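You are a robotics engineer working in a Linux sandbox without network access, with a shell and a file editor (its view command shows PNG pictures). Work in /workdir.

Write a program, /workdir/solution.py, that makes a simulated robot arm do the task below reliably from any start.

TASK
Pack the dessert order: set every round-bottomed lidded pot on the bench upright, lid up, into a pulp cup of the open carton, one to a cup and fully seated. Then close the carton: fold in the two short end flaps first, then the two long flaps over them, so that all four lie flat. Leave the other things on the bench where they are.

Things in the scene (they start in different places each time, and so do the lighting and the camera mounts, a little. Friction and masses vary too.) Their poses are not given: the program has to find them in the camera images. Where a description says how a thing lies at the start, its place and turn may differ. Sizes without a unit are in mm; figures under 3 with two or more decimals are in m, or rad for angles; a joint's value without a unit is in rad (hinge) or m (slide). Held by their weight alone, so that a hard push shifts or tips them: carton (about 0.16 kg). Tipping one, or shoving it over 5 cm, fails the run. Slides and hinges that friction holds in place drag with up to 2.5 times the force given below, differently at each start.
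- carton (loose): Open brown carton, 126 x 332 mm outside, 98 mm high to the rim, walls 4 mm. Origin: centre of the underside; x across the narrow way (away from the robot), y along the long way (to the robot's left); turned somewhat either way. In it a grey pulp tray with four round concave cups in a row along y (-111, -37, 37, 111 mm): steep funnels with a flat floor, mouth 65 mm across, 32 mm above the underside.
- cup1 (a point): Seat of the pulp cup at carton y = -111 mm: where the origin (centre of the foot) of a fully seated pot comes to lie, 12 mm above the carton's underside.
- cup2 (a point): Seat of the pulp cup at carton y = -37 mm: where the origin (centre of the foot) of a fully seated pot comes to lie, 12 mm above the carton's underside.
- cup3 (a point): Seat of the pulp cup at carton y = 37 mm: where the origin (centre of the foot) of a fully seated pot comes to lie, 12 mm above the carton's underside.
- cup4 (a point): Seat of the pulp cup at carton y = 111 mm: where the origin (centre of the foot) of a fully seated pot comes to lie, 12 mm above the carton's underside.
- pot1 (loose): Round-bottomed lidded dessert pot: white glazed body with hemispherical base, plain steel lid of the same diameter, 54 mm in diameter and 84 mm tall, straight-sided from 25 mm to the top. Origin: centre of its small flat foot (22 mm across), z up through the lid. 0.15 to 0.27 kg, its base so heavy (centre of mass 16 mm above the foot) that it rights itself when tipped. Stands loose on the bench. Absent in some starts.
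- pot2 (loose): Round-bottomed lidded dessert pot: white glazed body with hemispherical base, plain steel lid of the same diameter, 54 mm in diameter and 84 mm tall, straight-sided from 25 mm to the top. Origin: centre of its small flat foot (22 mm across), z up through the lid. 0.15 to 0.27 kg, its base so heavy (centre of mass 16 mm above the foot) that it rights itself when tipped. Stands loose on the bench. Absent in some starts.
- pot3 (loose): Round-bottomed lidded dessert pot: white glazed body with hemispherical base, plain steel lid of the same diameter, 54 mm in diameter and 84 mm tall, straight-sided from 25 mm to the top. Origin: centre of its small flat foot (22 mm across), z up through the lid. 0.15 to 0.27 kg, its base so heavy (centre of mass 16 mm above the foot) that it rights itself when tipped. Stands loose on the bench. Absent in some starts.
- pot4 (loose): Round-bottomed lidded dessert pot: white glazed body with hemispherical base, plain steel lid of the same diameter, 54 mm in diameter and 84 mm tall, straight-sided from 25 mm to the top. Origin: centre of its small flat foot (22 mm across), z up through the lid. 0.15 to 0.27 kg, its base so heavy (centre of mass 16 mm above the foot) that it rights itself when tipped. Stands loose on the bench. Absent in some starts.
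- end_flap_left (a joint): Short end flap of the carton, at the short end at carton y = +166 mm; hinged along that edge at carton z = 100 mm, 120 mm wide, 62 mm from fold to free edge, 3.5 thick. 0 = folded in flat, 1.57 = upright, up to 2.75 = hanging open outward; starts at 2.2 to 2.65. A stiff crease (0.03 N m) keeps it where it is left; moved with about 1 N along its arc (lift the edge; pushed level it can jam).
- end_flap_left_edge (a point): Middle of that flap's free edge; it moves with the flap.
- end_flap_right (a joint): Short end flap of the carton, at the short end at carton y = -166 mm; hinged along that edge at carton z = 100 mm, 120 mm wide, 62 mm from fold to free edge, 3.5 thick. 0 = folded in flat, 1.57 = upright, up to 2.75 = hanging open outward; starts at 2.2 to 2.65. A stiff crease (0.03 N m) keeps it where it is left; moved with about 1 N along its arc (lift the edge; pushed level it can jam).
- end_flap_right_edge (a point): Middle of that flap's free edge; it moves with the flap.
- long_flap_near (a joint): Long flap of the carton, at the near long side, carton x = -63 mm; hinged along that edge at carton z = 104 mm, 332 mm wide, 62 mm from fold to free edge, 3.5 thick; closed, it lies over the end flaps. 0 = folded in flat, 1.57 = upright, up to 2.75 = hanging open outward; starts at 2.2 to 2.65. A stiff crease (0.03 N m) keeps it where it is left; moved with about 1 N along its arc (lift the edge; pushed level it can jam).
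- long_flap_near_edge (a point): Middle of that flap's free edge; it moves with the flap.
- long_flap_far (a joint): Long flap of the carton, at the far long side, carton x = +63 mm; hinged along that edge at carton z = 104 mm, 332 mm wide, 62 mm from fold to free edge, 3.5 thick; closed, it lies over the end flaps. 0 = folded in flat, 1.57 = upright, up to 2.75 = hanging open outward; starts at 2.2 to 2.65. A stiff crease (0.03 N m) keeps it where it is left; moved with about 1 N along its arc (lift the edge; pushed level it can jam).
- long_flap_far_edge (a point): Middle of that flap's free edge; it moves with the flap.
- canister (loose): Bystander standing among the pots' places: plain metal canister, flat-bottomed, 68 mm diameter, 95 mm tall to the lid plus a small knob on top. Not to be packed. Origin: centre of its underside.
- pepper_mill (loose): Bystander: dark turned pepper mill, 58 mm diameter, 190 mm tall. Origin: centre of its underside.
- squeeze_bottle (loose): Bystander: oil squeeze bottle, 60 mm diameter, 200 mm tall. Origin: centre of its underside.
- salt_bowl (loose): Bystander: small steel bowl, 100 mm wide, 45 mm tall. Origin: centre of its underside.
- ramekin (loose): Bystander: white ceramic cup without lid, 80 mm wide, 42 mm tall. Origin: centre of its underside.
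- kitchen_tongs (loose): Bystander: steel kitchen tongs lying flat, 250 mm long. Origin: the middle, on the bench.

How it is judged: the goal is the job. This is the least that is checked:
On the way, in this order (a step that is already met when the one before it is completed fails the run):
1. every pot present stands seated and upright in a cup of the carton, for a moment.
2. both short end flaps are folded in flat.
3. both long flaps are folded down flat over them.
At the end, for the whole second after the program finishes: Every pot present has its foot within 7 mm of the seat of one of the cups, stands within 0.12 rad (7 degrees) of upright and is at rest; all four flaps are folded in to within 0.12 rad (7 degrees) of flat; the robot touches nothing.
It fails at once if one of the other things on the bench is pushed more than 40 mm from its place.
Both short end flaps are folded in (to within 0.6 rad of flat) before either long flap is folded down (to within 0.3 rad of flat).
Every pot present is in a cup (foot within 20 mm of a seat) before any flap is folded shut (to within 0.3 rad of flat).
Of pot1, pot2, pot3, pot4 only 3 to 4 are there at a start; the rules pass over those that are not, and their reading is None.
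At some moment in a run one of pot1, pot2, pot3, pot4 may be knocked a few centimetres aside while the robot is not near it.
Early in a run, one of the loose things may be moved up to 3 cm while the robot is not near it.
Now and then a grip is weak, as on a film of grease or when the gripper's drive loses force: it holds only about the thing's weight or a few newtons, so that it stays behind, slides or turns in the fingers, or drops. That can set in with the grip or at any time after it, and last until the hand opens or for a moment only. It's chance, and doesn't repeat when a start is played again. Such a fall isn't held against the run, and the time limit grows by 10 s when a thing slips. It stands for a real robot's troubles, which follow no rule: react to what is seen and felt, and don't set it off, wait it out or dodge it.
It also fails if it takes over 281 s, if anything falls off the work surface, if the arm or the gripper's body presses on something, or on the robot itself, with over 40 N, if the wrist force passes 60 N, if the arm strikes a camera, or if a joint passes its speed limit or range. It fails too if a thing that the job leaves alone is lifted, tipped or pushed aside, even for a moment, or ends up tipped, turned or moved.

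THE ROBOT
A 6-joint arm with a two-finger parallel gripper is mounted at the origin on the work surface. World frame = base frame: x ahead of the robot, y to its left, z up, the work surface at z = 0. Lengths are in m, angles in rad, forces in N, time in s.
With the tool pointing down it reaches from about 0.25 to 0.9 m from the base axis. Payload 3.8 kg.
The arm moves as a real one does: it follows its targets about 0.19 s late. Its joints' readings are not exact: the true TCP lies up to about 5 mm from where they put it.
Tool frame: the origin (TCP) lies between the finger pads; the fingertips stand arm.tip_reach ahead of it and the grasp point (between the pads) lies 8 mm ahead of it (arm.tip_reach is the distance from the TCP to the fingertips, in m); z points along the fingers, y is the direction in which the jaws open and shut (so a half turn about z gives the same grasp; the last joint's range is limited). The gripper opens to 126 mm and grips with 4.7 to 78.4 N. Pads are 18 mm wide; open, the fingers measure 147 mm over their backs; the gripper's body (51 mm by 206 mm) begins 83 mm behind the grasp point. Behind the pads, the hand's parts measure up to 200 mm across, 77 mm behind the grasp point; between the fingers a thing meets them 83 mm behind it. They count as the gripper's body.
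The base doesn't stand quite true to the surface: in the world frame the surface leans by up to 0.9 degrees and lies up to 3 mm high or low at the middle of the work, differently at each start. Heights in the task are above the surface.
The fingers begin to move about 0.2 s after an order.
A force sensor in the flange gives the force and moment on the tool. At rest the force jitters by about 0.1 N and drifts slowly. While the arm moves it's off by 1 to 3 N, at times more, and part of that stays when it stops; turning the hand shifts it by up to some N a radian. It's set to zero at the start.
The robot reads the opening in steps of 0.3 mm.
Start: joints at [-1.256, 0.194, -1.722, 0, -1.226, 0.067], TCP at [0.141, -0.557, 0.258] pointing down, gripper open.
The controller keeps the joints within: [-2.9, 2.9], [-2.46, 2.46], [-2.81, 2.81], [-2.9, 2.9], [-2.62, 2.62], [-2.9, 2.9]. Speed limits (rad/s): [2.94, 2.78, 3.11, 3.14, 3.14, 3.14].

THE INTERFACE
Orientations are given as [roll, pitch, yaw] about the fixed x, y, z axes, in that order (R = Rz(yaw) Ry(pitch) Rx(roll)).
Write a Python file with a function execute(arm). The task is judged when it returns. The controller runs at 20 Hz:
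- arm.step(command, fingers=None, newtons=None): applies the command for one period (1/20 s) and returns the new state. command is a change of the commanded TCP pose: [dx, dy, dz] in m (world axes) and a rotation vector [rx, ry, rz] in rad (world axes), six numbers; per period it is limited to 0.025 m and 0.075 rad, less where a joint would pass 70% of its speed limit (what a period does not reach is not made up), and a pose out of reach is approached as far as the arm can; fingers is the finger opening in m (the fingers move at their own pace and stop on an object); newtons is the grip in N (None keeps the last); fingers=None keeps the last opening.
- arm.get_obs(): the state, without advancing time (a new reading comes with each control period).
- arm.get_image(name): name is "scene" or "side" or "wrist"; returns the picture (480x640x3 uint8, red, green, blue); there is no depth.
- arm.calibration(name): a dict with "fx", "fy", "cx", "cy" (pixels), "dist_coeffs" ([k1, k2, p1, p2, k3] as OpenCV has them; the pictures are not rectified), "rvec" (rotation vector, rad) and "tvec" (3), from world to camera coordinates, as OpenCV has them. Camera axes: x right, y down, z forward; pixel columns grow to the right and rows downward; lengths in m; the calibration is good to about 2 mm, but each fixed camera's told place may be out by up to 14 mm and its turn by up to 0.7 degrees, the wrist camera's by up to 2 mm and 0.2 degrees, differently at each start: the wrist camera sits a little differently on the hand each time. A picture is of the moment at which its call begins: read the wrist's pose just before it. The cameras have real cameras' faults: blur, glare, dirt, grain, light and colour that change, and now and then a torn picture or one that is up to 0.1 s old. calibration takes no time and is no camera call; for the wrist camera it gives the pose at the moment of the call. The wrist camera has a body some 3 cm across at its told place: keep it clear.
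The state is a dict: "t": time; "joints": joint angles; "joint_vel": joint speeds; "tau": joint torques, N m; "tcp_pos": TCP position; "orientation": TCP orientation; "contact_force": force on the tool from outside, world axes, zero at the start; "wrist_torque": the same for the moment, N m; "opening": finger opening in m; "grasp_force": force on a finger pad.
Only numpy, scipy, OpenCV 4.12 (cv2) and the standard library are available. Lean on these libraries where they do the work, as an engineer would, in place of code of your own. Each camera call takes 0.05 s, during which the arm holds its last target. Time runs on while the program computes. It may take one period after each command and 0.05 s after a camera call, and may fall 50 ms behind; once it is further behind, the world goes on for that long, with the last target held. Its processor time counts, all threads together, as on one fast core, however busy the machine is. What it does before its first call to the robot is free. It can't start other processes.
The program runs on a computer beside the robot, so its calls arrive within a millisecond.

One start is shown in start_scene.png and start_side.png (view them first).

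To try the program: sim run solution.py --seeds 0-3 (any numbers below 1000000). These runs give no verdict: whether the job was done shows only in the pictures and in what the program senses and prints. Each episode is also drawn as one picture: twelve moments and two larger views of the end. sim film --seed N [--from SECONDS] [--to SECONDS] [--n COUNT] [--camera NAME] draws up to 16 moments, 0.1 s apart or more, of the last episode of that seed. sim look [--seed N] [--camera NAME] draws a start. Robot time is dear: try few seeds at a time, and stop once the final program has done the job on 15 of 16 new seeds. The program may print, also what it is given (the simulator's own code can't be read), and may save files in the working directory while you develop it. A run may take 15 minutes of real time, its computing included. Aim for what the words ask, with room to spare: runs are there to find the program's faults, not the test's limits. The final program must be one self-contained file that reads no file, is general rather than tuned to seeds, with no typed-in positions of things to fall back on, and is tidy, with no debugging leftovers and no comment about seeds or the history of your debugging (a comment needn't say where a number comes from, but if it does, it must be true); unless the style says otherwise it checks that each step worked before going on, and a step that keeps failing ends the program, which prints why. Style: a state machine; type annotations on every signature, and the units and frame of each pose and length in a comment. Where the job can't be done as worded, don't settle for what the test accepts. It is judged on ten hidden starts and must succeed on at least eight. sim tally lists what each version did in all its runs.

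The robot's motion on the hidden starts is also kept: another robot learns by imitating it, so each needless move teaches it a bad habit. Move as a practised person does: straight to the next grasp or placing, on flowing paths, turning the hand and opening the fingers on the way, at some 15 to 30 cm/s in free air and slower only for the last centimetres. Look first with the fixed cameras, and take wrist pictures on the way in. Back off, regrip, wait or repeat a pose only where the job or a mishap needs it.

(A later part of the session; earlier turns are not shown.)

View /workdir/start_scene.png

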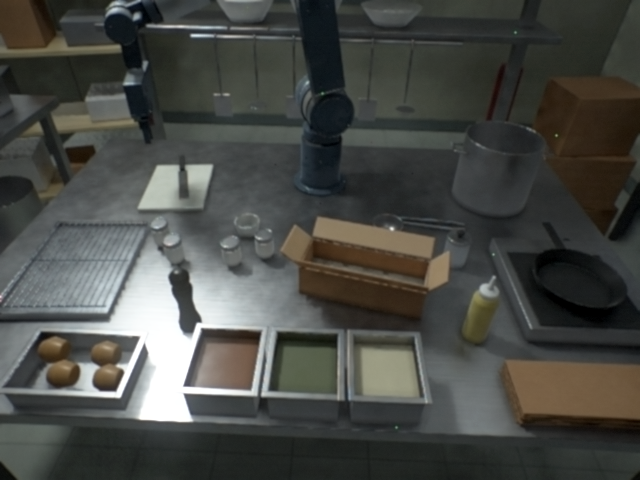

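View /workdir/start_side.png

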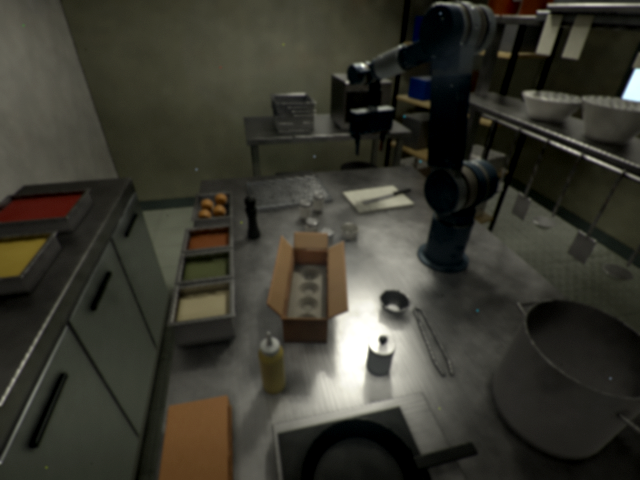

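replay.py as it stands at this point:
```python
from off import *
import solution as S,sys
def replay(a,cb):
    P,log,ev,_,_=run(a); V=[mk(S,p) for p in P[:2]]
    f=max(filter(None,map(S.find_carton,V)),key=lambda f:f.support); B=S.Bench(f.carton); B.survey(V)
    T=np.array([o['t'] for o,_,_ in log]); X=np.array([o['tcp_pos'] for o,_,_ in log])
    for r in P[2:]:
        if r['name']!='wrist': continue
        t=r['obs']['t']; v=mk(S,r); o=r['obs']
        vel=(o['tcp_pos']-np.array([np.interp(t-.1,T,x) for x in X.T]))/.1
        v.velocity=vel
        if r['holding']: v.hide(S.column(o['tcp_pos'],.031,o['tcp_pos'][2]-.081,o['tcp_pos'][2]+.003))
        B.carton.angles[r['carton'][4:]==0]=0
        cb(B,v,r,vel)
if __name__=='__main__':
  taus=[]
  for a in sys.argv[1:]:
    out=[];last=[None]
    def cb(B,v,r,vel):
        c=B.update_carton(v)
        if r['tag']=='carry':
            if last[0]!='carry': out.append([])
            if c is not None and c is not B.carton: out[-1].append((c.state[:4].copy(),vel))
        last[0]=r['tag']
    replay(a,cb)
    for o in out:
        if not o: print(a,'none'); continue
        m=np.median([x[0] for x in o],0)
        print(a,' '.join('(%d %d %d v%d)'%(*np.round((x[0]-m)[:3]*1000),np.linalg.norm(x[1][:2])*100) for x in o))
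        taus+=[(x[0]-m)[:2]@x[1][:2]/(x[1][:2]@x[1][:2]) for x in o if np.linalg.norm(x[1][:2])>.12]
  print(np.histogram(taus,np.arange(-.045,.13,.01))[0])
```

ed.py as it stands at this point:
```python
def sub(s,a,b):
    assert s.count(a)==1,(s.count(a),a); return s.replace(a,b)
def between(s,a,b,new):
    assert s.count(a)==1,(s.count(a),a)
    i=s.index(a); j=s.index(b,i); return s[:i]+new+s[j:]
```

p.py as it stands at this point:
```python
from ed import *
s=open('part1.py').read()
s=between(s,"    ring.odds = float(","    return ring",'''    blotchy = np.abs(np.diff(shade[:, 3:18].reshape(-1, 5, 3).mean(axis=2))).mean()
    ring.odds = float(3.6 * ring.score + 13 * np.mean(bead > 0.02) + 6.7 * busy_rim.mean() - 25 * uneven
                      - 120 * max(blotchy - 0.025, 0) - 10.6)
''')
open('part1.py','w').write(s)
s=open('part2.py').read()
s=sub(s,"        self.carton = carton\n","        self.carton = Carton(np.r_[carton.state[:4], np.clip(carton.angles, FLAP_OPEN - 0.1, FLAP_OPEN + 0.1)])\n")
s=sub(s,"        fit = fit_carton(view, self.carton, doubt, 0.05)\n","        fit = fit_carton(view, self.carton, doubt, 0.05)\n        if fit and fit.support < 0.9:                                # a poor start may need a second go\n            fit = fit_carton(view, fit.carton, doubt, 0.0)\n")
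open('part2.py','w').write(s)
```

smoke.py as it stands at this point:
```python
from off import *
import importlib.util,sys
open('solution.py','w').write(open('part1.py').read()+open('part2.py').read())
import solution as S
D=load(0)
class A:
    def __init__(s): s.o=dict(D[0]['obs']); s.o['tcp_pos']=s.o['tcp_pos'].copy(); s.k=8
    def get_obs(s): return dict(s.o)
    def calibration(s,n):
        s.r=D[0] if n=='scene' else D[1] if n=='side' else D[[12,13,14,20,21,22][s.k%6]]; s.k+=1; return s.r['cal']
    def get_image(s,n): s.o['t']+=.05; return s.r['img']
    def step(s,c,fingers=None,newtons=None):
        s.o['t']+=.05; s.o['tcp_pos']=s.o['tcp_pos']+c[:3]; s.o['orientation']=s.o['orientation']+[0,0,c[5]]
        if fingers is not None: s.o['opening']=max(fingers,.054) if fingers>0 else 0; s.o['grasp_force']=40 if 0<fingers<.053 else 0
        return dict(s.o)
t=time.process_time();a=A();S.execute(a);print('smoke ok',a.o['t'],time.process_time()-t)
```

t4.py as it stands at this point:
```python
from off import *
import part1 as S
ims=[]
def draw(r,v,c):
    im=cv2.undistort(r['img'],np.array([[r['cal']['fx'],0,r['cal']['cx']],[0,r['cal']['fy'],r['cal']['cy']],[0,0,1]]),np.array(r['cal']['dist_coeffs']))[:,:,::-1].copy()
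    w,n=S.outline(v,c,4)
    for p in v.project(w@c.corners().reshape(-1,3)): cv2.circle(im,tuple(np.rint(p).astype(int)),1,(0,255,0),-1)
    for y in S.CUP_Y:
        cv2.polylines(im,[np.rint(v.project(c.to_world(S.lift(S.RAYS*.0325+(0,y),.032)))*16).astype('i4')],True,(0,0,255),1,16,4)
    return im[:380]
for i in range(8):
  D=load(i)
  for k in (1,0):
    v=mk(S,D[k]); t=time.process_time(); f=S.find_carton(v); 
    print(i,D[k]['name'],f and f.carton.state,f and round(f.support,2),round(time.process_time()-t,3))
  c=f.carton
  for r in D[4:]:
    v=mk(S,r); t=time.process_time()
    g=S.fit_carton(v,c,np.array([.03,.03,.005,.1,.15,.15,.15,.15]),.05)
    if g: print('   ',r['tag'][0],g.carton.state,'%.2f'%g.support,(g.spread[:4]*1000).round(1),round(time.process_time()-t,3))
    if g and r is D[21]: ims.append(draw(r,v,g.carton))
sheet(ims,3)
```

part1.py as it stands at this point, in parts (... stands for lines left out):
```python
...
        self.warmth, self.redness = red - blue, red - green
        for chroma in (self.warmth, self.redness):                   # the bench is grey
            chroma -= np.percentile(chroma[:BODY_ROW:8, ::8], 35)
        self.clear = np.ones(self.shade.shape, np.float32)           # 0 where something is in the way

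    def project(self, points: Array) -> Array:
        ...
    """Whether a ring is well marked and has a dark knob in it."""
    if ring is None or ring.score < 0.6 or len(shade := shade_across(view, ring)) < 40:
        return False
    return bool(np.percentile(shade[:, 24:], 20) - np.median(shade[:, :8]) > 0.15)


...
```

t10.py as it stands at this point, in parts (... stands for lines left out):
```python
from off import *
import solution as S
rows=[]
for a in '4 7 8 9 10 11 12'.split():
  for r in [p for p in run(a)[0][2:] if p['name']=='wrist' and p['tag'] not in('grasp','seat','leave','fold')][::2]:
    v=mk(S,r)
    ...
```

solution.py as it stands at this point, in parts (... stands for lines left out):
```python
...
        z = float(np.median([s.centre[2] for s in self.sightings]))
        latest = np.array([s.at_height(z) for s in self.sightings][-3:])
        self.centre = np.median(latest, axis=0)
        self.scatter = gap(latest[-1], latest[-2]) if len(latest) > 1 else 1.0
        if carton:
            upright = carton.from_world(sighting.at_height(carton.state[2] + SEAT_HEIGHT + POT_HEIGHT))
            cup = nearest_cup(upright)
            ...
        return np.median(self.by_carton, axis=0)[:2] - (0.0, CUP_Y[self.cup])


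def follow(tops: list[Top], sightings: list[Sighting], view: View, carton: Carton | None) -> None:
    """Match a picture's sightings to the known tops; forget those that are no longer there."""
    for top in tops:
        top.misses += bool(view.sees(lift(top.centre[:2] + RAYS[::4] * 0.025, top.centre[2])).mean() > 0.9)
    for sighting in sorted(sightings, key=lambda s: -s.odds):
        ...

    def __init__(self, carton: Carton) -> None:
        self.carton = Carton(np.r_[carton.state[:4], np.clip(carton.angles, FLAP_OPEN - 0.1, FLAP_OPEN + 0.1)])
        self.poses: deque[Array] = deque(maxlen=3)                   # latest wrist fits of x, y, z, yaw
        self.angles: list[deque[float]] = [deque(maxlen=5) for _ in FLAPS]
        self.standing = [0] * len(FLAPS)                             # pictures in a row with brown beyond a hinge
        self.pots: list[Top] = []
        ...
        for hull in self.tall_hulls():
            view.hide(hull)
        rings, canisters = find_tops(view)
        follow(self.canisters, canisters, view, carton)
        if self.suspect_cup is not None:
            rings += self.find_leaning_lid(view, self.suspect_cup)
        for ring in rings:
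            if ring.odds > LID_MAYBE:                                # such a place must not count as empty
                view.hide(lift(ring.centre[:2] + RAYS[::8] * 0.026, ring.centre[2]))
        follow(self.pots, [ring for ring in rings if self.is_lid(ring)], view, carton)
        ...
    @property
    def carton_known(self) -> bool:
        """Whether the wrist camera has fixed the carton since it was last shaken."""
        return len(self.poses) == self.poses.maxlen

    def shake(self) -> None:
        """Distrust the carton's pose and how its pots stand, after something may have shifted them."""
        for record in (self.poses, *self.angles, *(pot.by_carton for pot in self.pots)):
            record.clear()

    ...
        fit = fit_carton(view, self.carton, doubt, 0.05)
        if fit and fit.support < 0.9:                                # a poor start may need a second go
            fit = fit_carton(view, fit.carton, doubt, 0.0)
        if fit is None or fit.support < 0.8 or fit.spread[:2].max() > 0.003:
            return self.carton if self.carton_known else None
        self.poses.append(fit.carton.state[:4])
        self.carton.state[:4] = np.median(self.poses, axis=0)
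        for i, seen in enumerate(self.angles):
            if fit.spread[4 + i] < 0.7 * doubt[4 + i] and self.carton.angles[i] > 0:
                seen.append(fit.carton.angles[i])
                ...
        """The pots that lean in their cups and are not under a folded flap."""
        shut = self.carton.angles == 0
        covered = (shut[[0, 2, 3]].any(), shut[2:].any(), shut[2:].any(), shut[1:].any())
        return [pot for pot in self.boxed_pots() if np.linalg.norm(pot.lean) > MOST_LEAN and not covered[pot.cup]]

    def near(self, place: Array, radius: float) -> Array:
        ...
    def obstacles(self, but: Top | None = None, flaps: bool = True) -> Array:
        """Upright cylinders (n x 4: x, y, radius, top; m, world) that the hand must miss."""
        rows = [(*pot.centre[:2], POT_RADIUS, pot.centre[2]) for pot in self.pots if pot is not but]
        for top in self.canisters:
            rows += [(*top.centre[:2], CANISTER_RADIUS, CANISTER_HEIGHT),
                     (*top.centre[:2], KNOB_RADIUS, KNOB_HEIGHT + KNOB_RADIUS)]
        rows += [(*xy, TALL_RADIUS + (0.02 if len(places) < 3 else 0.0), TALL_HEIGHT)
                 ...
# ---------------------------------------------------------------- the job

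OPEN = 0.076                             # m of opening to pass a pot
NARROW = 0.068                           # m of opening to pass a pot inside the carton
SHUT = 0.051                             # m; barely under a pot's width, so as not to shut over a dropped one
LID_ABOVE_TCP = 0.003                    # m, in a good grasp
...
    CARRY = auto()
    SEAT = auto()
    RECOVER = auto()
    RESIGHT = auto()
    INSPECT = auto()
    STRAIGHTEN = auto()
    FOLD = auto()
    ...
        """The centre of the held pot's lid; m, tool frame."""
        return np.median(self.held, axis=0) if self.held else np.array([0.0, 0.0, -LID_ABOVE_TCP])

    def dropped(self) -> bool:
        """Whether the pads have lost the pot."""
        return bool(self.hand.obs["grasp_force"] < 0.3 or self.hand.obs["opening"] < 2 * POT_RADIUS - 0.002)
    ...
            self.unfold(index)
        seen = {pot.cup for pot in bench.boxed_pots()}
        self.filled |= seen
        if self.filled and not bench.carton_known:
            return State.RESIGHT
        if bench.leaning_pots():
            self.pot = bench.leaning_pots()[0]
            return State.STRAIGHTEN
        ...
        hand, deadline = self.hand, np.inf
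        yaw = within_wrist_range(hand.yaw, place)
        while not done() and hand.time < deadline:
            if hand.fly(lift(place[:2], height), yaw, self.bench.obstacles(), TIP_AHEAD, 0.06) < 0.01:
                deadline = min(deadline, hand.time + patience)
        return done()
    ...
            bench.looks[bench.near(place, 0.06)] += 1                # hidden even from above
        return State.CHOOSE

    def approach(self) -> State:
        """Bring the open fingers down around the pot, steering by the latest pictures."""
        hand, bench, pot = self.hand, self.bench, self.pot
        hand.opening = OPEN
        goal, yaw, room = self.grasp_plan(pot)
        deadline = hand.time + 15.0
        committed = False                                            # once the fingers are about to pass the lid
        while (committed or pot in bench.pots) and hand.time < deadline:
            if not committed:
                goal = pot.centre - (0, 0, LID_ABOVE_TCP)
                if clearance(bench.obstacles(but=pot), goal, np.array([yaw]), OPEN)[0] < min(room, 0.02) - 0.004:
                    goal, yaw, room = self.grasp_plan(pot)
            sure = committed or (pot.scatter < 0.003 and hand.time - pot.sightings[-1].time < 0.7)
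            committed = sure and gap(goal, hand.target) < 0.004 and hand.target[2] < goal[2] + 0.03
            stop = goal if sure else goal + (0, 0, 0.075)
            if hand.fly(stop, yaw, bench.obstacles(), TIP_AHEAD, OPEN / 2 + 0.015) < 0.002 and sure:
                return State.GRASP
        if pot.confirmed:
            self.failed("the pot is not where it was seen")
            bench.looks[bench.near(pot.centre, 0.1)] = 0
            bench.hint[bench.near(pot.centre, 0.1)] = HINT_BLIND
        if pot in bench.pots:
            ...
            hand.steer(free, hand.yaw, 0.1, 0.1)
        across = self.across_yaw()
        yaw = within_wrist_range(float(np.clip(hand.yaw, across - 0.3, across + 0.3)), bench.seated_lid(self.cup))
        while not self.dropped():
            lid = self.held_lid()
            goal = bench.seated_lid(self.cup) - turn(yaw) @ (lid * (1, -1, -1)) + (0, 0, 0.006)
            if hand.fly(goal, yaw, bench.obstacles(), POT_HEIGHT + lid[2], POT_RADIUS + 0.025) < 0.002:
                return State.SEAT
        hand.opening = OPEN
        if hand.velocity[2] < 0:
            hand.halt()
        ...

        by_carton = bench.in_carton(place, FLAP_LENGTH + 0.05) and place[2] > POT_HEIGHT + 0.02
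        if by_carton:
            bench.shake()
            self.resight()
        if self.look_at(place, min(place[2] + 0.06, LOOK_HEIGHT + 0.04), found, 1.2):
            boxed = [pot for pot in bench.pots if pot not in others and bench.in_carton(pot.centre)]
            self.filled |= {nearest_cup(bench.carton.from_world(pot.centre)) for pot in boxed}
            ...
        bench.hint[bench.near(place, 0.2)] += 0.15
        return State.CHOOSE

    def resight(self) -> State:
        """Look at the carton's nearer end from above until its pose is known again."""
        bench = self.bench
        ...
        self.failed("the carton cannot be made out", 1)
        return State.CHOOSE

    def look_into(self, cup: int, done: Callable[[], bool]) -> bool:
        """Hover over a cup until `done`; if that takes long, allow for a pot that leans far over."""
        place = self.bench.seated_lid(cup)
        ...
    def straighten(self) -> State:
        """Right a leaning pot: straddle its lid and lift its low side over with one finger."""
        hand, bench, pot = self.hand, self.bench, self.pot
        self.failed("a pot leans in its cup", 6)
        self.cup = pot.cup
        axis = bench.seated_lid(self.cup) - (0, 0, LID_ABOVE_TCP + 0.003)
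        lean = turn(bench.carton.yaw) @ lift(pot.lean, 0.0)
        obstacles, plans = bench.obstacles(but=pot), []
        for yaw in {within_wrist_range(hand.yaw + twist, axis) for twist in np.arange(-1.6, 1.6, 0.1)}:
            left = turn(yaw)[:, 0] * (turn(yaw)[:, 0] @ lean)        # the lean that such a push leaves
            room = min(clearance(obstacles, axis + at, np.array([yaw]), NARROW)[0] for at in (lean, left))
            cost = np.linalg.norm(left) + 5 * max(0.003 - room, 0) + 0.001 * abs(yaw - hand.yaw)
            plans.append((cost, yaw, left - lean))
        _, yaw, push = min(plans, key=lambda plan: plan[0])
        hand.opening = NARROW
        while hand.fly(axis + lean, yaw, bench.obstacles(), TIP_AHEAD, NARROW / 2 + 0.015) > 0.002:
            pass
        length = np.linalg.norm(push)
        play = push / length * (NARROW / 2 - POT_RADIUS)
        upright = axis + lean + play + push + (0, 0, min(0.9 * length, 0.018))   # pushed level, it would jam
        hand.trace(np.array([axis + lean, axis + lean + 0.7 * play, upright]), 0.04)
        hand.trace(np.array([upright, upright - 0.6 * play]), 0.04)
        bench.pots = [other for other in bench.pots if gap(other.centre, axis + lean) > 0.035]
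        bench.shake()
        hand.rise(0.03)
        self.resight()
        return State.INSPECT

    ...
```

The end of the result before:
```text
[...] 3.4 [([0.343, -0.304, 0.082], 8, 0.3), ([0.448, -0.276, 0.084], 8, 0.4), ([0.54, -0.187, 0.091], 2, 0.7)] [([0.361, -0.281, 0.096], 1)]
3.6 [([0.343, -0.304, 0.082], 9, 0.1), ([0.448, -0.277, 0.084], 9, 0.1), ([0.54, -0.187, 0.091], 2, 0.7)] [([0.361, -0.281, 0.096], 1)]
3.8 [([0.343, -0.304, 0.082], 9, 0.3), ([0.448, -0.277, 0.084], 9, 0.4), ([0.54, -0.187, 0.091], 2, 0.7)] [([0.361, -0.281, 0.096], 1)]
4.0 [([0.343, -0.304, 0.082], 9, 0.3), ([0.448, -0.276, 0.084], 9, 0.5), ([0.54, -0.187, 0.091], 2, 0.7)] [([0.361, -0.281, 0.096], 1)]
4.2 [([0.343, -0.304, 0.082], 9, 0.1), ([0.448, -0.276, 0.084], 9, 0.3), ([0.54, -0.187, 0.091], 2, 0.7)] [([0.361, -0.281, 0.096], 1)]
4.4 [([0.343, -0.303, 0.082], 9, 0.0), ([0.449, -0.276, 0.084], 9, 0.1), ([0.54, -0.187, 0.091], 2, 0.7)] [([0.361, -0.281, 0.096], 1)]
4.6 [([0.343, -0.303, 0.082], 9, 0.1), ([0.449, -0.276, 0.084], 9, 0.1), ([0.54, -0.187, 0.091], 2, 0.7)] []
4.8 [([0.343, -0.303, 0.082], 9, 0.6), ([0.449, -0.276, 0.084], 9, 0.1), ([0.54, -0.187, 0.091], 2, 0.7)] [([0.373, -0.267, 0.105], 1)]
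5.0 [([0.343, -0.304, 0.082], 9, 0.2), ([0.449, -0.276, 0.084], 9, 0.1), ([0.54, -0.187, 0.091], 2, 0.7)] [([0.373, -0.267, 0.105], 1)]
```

```bash
cd /workdir; cat > t11.py <<'E'
from replay import *
ims=[]
def cb(B,v,r,vel):
    if 8.7<r['obs']['t']<9.9:
        d=np.array([.02,.02,.006,.05,.15,.15,.15,.15]); f=S.fit_carton(v,B.carton,d,.05); g=f and S.fit_carton(v,f.carton,d,0.)
        print(r['obs']['t'],B.carton.state)
        for q in (f,g):
            if q: print('    ',q.carton.state,round(q.support,2),q.spread[:2])
        im=cv2.cvtColor(((v.warmth+.2)*300).clip(0,255).astype('u1'),8)
        if g:
          w,n=S.outline(v,g.carton,6)
          for p in v.project(w@g.carton.corners().reshape(-1,3)): cv2.circle(im,tuple(np.rint(p).astype(int)),1,(0,255,0),-1)
        ims.append(im[:380])
replay(7,cb); sheet(ims,3)
E
python3 t11.py
```

View /workdir/ma.png

```text
8.7667 [0.4859 0.2273 0.0034 0.1105 2.52   2.4621 2.32   2.32  ]
     [0.5004 0.2443 0.0054 0.1196 2.5471 2.4621 2.32   2.2845] 0.6 [0.0034 0.0028]
     [0.5009 0.2445 0.0068 0.1161 2.5561 2.4621 2.32   2.2835] 0.65 [0.0032 0.0026]
8.9667 [0.4859 0.2273 0.0034 0.1105 2.52   2.4621 2.32   2.32  ]
     [ 0.4982  0.2191 -0.002   0.1116  2.3707  2.4621  2.4551  2.3896] 0.71 [0.0019 0.0009]
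     [ 0.4994  0.2187 -0.0036  0.1076  2.3595  2.4621  2.476   2.4271] 0.71 [0.0019 0.0009]
9.1667 [0.4859 0.2273 0.0034 0.1105 2.52   2.4621 2.32   2.32  ]
     [ 0.4981  0.2183 -0.0003  0.1099  2.369   2.4621  2.4424  2.3561] 0.78 [0.001  0.0006]
     [ 0.4983  0.2181 -0.0013  0.1096  2.365   2.4621  2.4533  2.3777] 0.78 [0.001  0.0006]
9.3667 [0.4859 0.2273 0.0034 0.1105 2.52   2.4621 2.32   2.32  ]
     [0.5014 0.2208 0.003  0.0878 2.4125 2.4621 2.4156 2.2122] 0.52 [0.0011 0.0011]
     [0.502  0.2206 0.0026 0.0852 2.4001 2.4621 2.4378 2.2039] 0.59 [0.0011 0.0012]
9.5667 [0.4859 0.2273 0.0034 0.1105 2.52   2.4621 2.32   2.32  ]
     [0.499  0.221  0.006  0.0957 2.4912 2.4621 2.4049 2.1747] 0.82 [0.002  0.0017]
     [0.4993 0.2212 0.0063 0.095  2.485  2.4621 2.4131 2.1623] 0.82 [0.002  0.0017]
9.7667 [0.4859 0.2273 0.0034 0.1105 2.52   2.4621 2.32   2.32  ]
     [0.4958 0.2282 0.004  0.0921 2.52   2.4621 2.3244 2.3342] 0.75 [0.0033 0.0199]
     [0.4958 0.2282 0.004  0.0918 2.52   2.4621 2.3246 2.3344] 0.75 [0.0033 0.0199]
```

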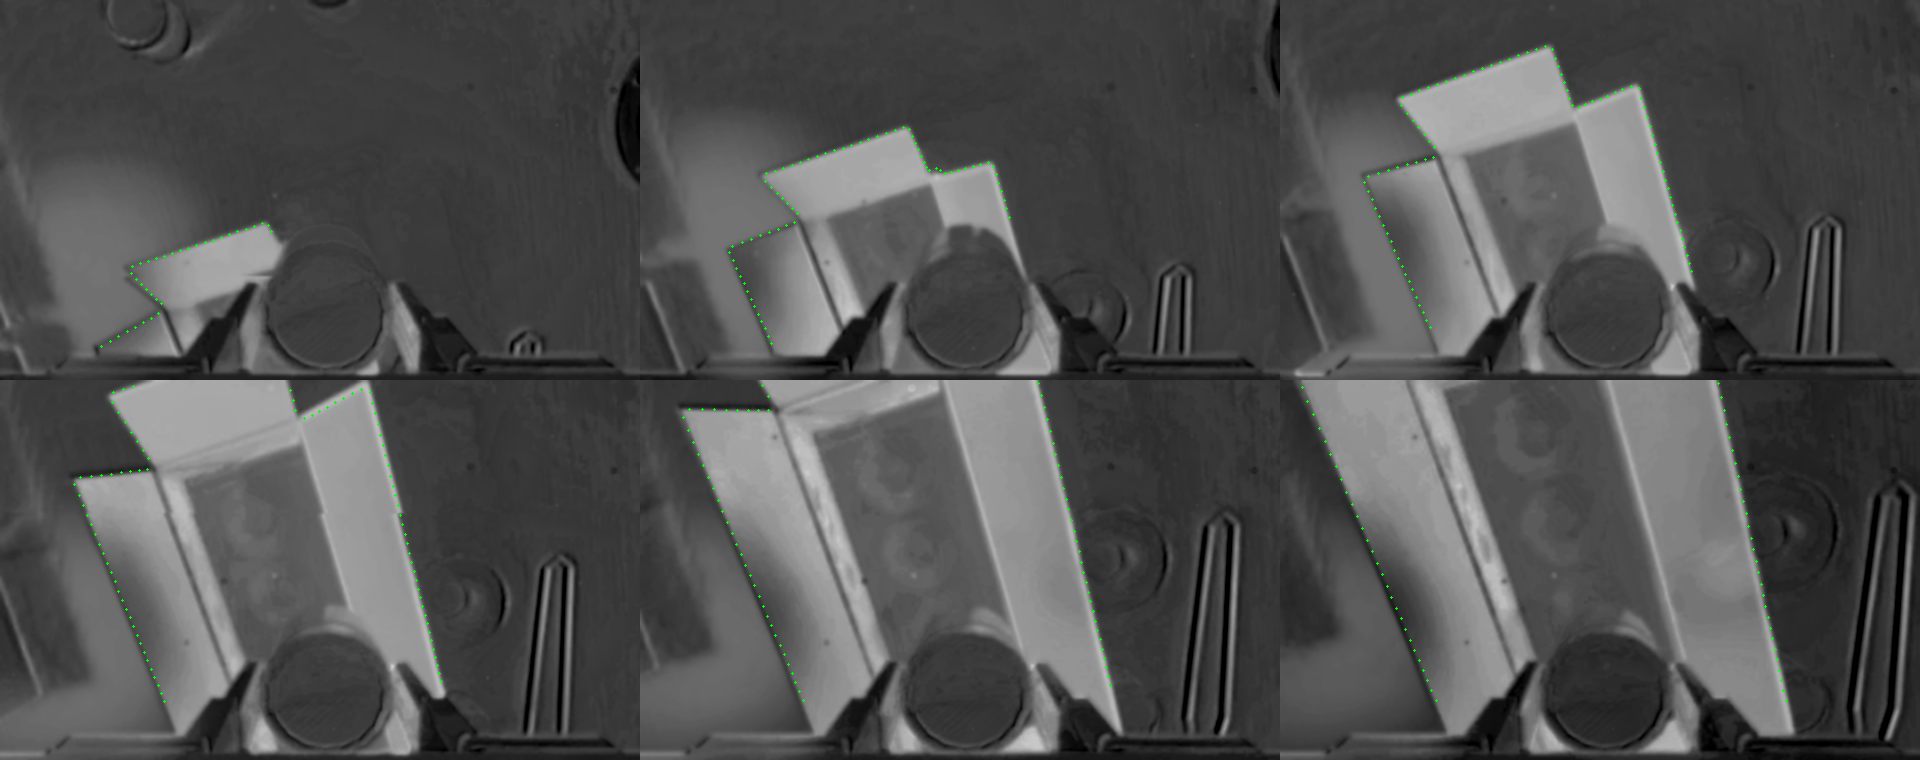

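```bash
cd /workdir; cat > p.py <<'E'
from ed import *
s=open('part1.py').read()
s=sub(s,"        self.clear = np.ones(","        self.warmth -= np.clip(1.5 * (blue - np.log(200)), 0, None)  # glare is white, however warm it looks\n        self.clear = np.ones(")
s=sub(s,"    return bool(np.percentile(shade[:, 24:], 20) - np.median(shade[:, :8]) > 0.15)","    return bool(np.percentile(shade[:, 16:], 25) - np.percentile(shade[:, :9], 75) > 0.1)")
open('part1.py','w').write(s)
s=open('part2.py').read()
s=sub(s,"        self.poses: deque[Array] = deque(maxlen=3)                   # latest wrist fits of x, y, z, yaw\n",
"""        self.poses: deque[Array] = deque(maxlen=5)                   # latest wrist fits of x, y, z, yaw
        self.fitted_at = -np.inf                                     # s, of the latest of them
        self.fixed_at = -np.inf                                      # s, when three of them last agreed
""")
s=sub(s,"return len(self.poses) == self.poses.maxlen","return self.fixed_at > -np.inf")
s=sub(s,"        for record in (self.poses,","        self.fixed_at = -np.inf\n        for record in (self.poses,")
s=sub(s,"fit.support < 0.8 or","fit.support < 0.75 or")
s=sub(s,"""        self.poses.append(fit.carton.state[:4])
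        self.carton.state[:4] = np.median(self.poses, axis=0)
""","""        if self.poses and view.time > self.fitted_at + 1.5:          # it may have been moved meanwhile
            self.poses = deque([self.carton.state[:4].copy()], self.poses.maxlen)
        self.fitted_at = view.time
        self.poses.append(fit.carton.state[:4])
        # A picture that is older than it seems gives a pose far from the others.
        groups = [[other for other in self.poses if gap(pose, other) < 0.005] for pose in reversed(self.poses)]
        group = max(groups, key=len)
        if len(group) >= 2 or not self.carton_known:
            self.carton.state[:4] = np.median(group, axis=0)
        if len(group) >= 3:
            self.fixed_at = view.time
""")
# tracks
s=sub(s,"        self.scatter = gap(latest[-1], latest[-2]) if len(latest) > 1 else 1.0\n        if carton:","        if len(self.sightings) > 2:                                  # one of them may be from an old picture\n            places = [s.at_height(z) for s in self.sightings][-4:]\n            self.scatter = sorted(gap(place, self.centre) for place in places)[2]\n        if carton and sighting.shown > 0.85:")
s=sub(s,"""        return [pot for pot in self.boxed_pots() if np.linalg.norm(pot.lean) > MOST_LEAN and not covered[pot.cup]]""","""        return [pot for pot in self.boxed_pots() if pot.leans and not covered[pot.cup]]""")
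s=sub(s,"\n\ndef follow(",'''
    @property
    def leans(self) -> bool:
        """Whether all sightings but one at most put the lid too far off its cup's axis."""
        offsets = np.linalg.norm(np.array(self.by_carton)[:, :2] - (0.0, CUP_Y[self.cup]), axis=1)
        return bool(np.sum(offsets < MOST_LEAN) <= 1 and np.linalg.norm(self.lean) > MOST_LEAN)


def follow(''')
s=sub(s,"        follow(self.canisters, canisters, view, carton)\n","        canisters = [top for top in canisters\n                     if all(gap(top.centre, ring.centre) > 0.055 for ring in rings if ring.odds > LID_NEW + 2)]\n        follow(self.canisters, canisters, view, None)\n")
s=between(s,"        for ring in rings:\n            if ring.odds > LID_MAYBE","        rims = ",'''        doubts = [ring for ring in rings if ring.odds > LID_MAYBE]   # such places must not count as empty
        for pot in self.pots:
            pot.misses -= any(gap(ring.at_height(pot.centre[2]), pot.centre) < 0.012 for ring in doubts)
        follow(self.pots, [ring for ring in rings if self.is_lid(ring)], view, carton)
        for ring in doubts:
            view.hide(lift(ring.centre[:2] + RAYS[::8] * 0.026, ring.centre[2]))
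''')
s=sub(s,"            pot.misses -= any(gap(ring.at_height(pot.centre[2]), pot.centre) < 0.012 for ring in doubts)\n","            if any(gap(ring.at_height(pot.centre[2]), pot.centre) < 0.012 for ring in doubts):\n                pot.misses = 0\n")
s=sub(s,"        for top in self.canisters:\n            rows","        for top in [top for top in self.canisters if top.confirmed]:\n            rows")
# approach: shared descent
s=between(s,"    def approach(","        if pot.confirmed:\n            self.failed",'''    def approach(self) -> State:
        """Bring the open fingers down around the pot, steering by the latest pictures."""
        hand, bench, pot = self.hand, self.bench, self.pot
        hand.opening = OPEN
        goal, yaw, room = self.grasp_plan(pot)
        committed, hovered = False, 0.0                              # fingers about to pass the lid; s waited
        while committed or (pot in bench.pots and hovered < (1.0 if self.unseen(pot) else 10.0)):
            if not committed:
                goal = pot.centre - (0, 0, LID_ABOVE_TCP)
                needed = 0.02 if gap(goal, hand.target) > 0.03 else 0.01
                if clearance(bench.obstacles(but=pot), goal, np.array([yaw]), OPEN)[0] < min(room, needed) - 0.004:
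                    goal, yaw, room = self.grasp_plan(pot)
            sure = committed or (pot.scatter < 0.003 and not self.unseen(pot))
            committed = sure and gap(goal, hand.target) < 0.004 and hand.target[2] < goal[2] + 0.04
            stop = goal if sure else goal + (0, 0, 0.055)
            left = hand.fly(stop, yaw, bench.obstacles(), TIP_AHEAD, OPEN / 2 + 0.015)
            if sure and left < 0.002:
                return State.GRASP
            hovered += PERIOD * (left < 0.03 and not sure)
''')
s=sub(s,"    def dropped(",'''    def unseen(self, pot: Top) -> bool:
        """Whether the last few pictures have not shown the pot."""
        return self.hand.time - pot.sightings[-1].time > 0.7

    def hang(self) -> float:
        """How far (m) the fingertips, or the held pot's foot, lie below the TCP."""
        return POT_HEIGHT + self.held_lid()[2] if self.holding else TIP_AHEAD

    def dropped(''')
s=sub(s,"yaw, self.bench.obstacles(), TIP_AHEAD, 0.06) < 0.01","yaw, self.bench.obstacles(), self.hang(), 0.06) < 0.01")
s=between(s,"        while not self.dropped():\n            lid","        hand.opening = OPEN\n        if hand.velocity",'''        start = hand.time
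        while not self.dropped():
            goal = bench.seated_lid(self.cup) - turn(yaw) @ (self.held_lid() * (1, -1, -1)) + (0, 0, 0.006)
            if bench.fixed_at < start and gap(goal, hand.target) < 0.005:
                self.fix_carton(start)
            elif hand.fly(goal, yaw, bench.obstacles(), self.hang(), POT_RADIUS + 0.025) < 0.002:
                return State.SEAT
''')
s=between(s,"    def resight(","    def look_into(",'''    def fix_carton(self, since: float) -> None:
        """Look down on the carton's ends until its pose is fixed by pictures taken after `since` s."""
        bench = self.bench
        side = np.sign(bench.carton.from_world(self.hand.target)[1])
        for y in (0.12 * side, -0.12 * side):
            if self.look_at(bench.carton.to_world((0.0, y, 0.0)), LOOK_HEIGHT, lambda: bench.fixed_at > since, 0.8):
                return
        self.failed("the carton cannot be made out", 1)
        bench.shake()

''')
s=sub(s,"    RESIGHT = auto()\n","")
s=sub(s,"        if self.filled and not bench.carton_known:\n            return State.RESIGHT\n","")
s=sub(s,"            bench.shake()\n            self.resight()\n","            bench.shake()\n            self.fix_carton(hand.time)\n")
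s=sub(s,"        self.resight()\n","        self.fix_carton(hand.time)\n")
s=sub(s,"""        self.failed("a pot leans in its cup", 6)
        self.cup = pot.cup
        axis = bench.seated_lid(self.cup) - (0, 0, LID_ABOVE_TCP + 0.003)
        lean = turn(bench.carton.yaw) @ lift(pot.lean, 0.0)
""","""        self.cup = pot.cup
        self.look_at(bench.seated_lid(self.cup), 0.2, lambda: False, 0.0)
        pot.by_carton.clear()                                        # judge it afresh, from rest
        if not self.look_into(self.cup, lambda: len(pot.by_carton) > 4) or not pot.leans:
            return State.CHOOSE
        self.failed("a pot leans in its cup", 6)
        axis = bench.seated_lid(self.cup) - (0, 0, LID_ABOVE_TCP + 0.003)
        lean = turn(bench.carton.yaw) @ lift(pot.lean, 0.0)
""")
s=sub(s,"""        while hand.fly(axis + lean, yaw, bench.obstacles(), TIP_AHEAD, NARROW / 2 + 0.015) > 0.002:
            pass
""","""        over = axis + lean + (0, 0, 0.032)
        while hand.fly(over, yaw, bench.obstacles(), TIP_AHEAD, NARROW / 2 + 0.015) > 0.002:
            pass
        hand.trace(np.array([over, axis + lean]), 0.025)
""")
s=sub(s,"NARROW = 0.068","NARROW = 0.070")
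open('part2.py','w').write(s)
E
python3 p.py && python3 smoke.py > sm.log && tail -2 sm.log && python3 replay.py 7 8 && python3 t4.py | grep -v "^   " | cut -c1-100; python3 - <<'E'
from replay import *
for a in '7 8 9 10 11 12'.split():
    n=[0]; seen={}
    def cb(B,v,r,vel):
        if r['tag']=='fold': return
        B.update(v)
        for p in B.canisters: seen[id(p)]=(p,'C')
        for p in B.loose_pots(): seen[id(p)]=(p,'P')
    replay(a,cb); print(a,[(k,p.centre[:2].round(2).tolist(),len(p.sightings)) for p,k in seen.values()])
E
```

```text
Stopped: the pot was not felt to reach its seat, 5 times.
smoke ok 43.349999999999675 8.326264486
7 (-1 0 -1 v26) (0 -1 0 v26) (0 2 3 v15)
7 (0 9 0 v27) (1 0 1 v26) (0 0 0 v20) (-1 0 -1 v13) (-1 0 -1 v7) (0 0 0 v1)
7 (0 0 2 v23) (0 1 1 v16) (0 0 1 v9) (0 0 0 v2) (0 0 0 v0) (0 -1 -1 v0) (0 -1 -1 v0)
8 (1 1 0 v27) (0 -1 3 v26) (1 0 1 v26) (0 0 0 v27) (-1 0 0 v24) (-2 -1 -1 v17)
8 (1 1 1 v26) (0 0 1 v27) (0 0 0 v27) (-1 0 -1 v26) (-2 -1 0 v26)
8 (1 0 1 v27) (0 0 0 v27) (0 0 1 v26) (2 18 1 v26) (1 2 1 v26) (0 1 -1 v26) (-1 0 -2 v21) (-1 0 -1 v14) (-2 0 -1 v6) (-2 -1 0 v1) (-2 -1 0 v0)
8 (-3 -2 1 v1) (-4 -1 1 v0) (-4 -1 1 v0) (-4 0 1 v6) (-3 1 0 v21) (10 -11 2 v26) (-2 2 0 v25) (0 2 -1 v18) (0 1 -1 v12) (0 1 -2 v7) (0 0 -1 v1) (0 0 -1 v0) (0 0 -1 v0)
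[ 0  0  0  4 24  2  0  1  0  1  0  1  0  0  0  0  0]
0 side [ 0.5587  0.169   0.0012 -0.0973  2.5009  2.2065  2.5814  2.402 ] 0.97 0.137
0 scene [ 0.5349  0.1673  0.0043 -0.1     2.7975  2.4477  2.0665  2.3932] 0.61 0.061
1 side [0.5918 0.004  0.0009 0.2057 2.4645 2.2764 2.4768 2.6964] 0.97 0.061
1 scene [ 0.6059  0.0003 -0.0003  0.2121  2.6405  2.2542  2.671   2.1866] 0.91 0.064
2 side [ 0.5464  0.0785  0.0001 -0.6275  2.4782  2.2821  2.5986  2.471 ] 0.95 0.065
2 scene [ 0.5316  0.0731  0.0029 -0.655   2.3765  2.2712  2.2782  2.1364] 0.6 0.064
3 side [0.5836 0.0799 0.0045 0.4606 2.2336 2.5535 2.3892 2.3696] 0.84 0.063
3 scene [0.5958 0.0775 0.0039 0.4562 2.3184 2.4204 2.3982 2.3967] 0.88 0.118
4 side [ 0.551   0.1042 -0.0014 -0.1287  2.6361  2.2536  2.1881  2.6804] 0.9 0.065
4 scene [ 0.5256  0.1054  0.0027 -0.1365  2.6063  2.5731  2.4258  2.4161] 0.86 0.064
5 side None None 0.007
5 scene [0.5997 0.0916 0.0023 0.2592 2.362  2.5543 2.1863 2.1912] 0.51 0.063
6 side [0.578  0.1554 0.0004 0.1712 2.4332 2.5399 2.6095 2.3573] 0.96 0.063
6 scene [ 0.5278  0.1671 -0.0008 -0.2103  2.2126  2.1417  2.55    2.2787] 0.25 0.062
7 side [0.4982 0.2133 0.0028 0.0982 2.333  2.654  2.5588 2.3471] 0.79 0.065
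7 scene [0.4866 0.2264 0.0037 0.1004 2.5834 2.4607 2.0125 2.311 ] 0.81 0.064
7 [('P', [0.34, -0.3], 9), ('P', [0.45, -0.28], 9), ('P', [0.54, -0.18], 9), ('C', [0.45, 0.15], 1), ('C', [0.6, -0.38], 2)]
8 [('C', [0.37, -0.45], 9), ('P', [0.45, -0.37], 9), ('P', [0.5, -0.47], 9), ('P', [0.59, -0.23], 9), ('C', [0.36, -0.11], 1), ('C', [0.49, 0.28], 1), ('P', [0.5, -0.4], 9), ('P', [0.35, 0.36], 8)]
9 [('C', [0.42, -0.41], 9), ('P', [0.52, -0.33], 9), ('P', [0.4, -0.31], 9), ('P', [0.65, -0.25], 9), ('P', [0.37, 0.4], 9)]
10 [('P', [0.51, -0.29], 9), ('P', [0.39, -0.28], 9), ('C', [0.62, -0.27], 9), ('C', [0.62, -0.27], 2), ('P', [0.5, 0.39], 9)]
11 [('P', [0.35, -0.34], 9), ('P', [0.53, -0.46], 9), ('P', [0.58, -0.36], 9), ('C', [0.64, -0.43], 9), ('C', [0.33, -0.25], 1), ('C', [0.38, -0.22], 1), ('C', [0.55, 0.12], 3), ('P', [0.36, 0.28], 9), ('C', [0.56, 0.19], 3)]
12 [('P', [0.32, -0.35], 9), ('P', [0.42, -0.32], 9), ('P', [0.51, -0.26], 9), ('C', [0.54, -0.36], 9), ('C', [0.56, -0.01], 1), ('P', [0.32, -0.28], 1), ('P', [0.54, 0.31], 9)]
```

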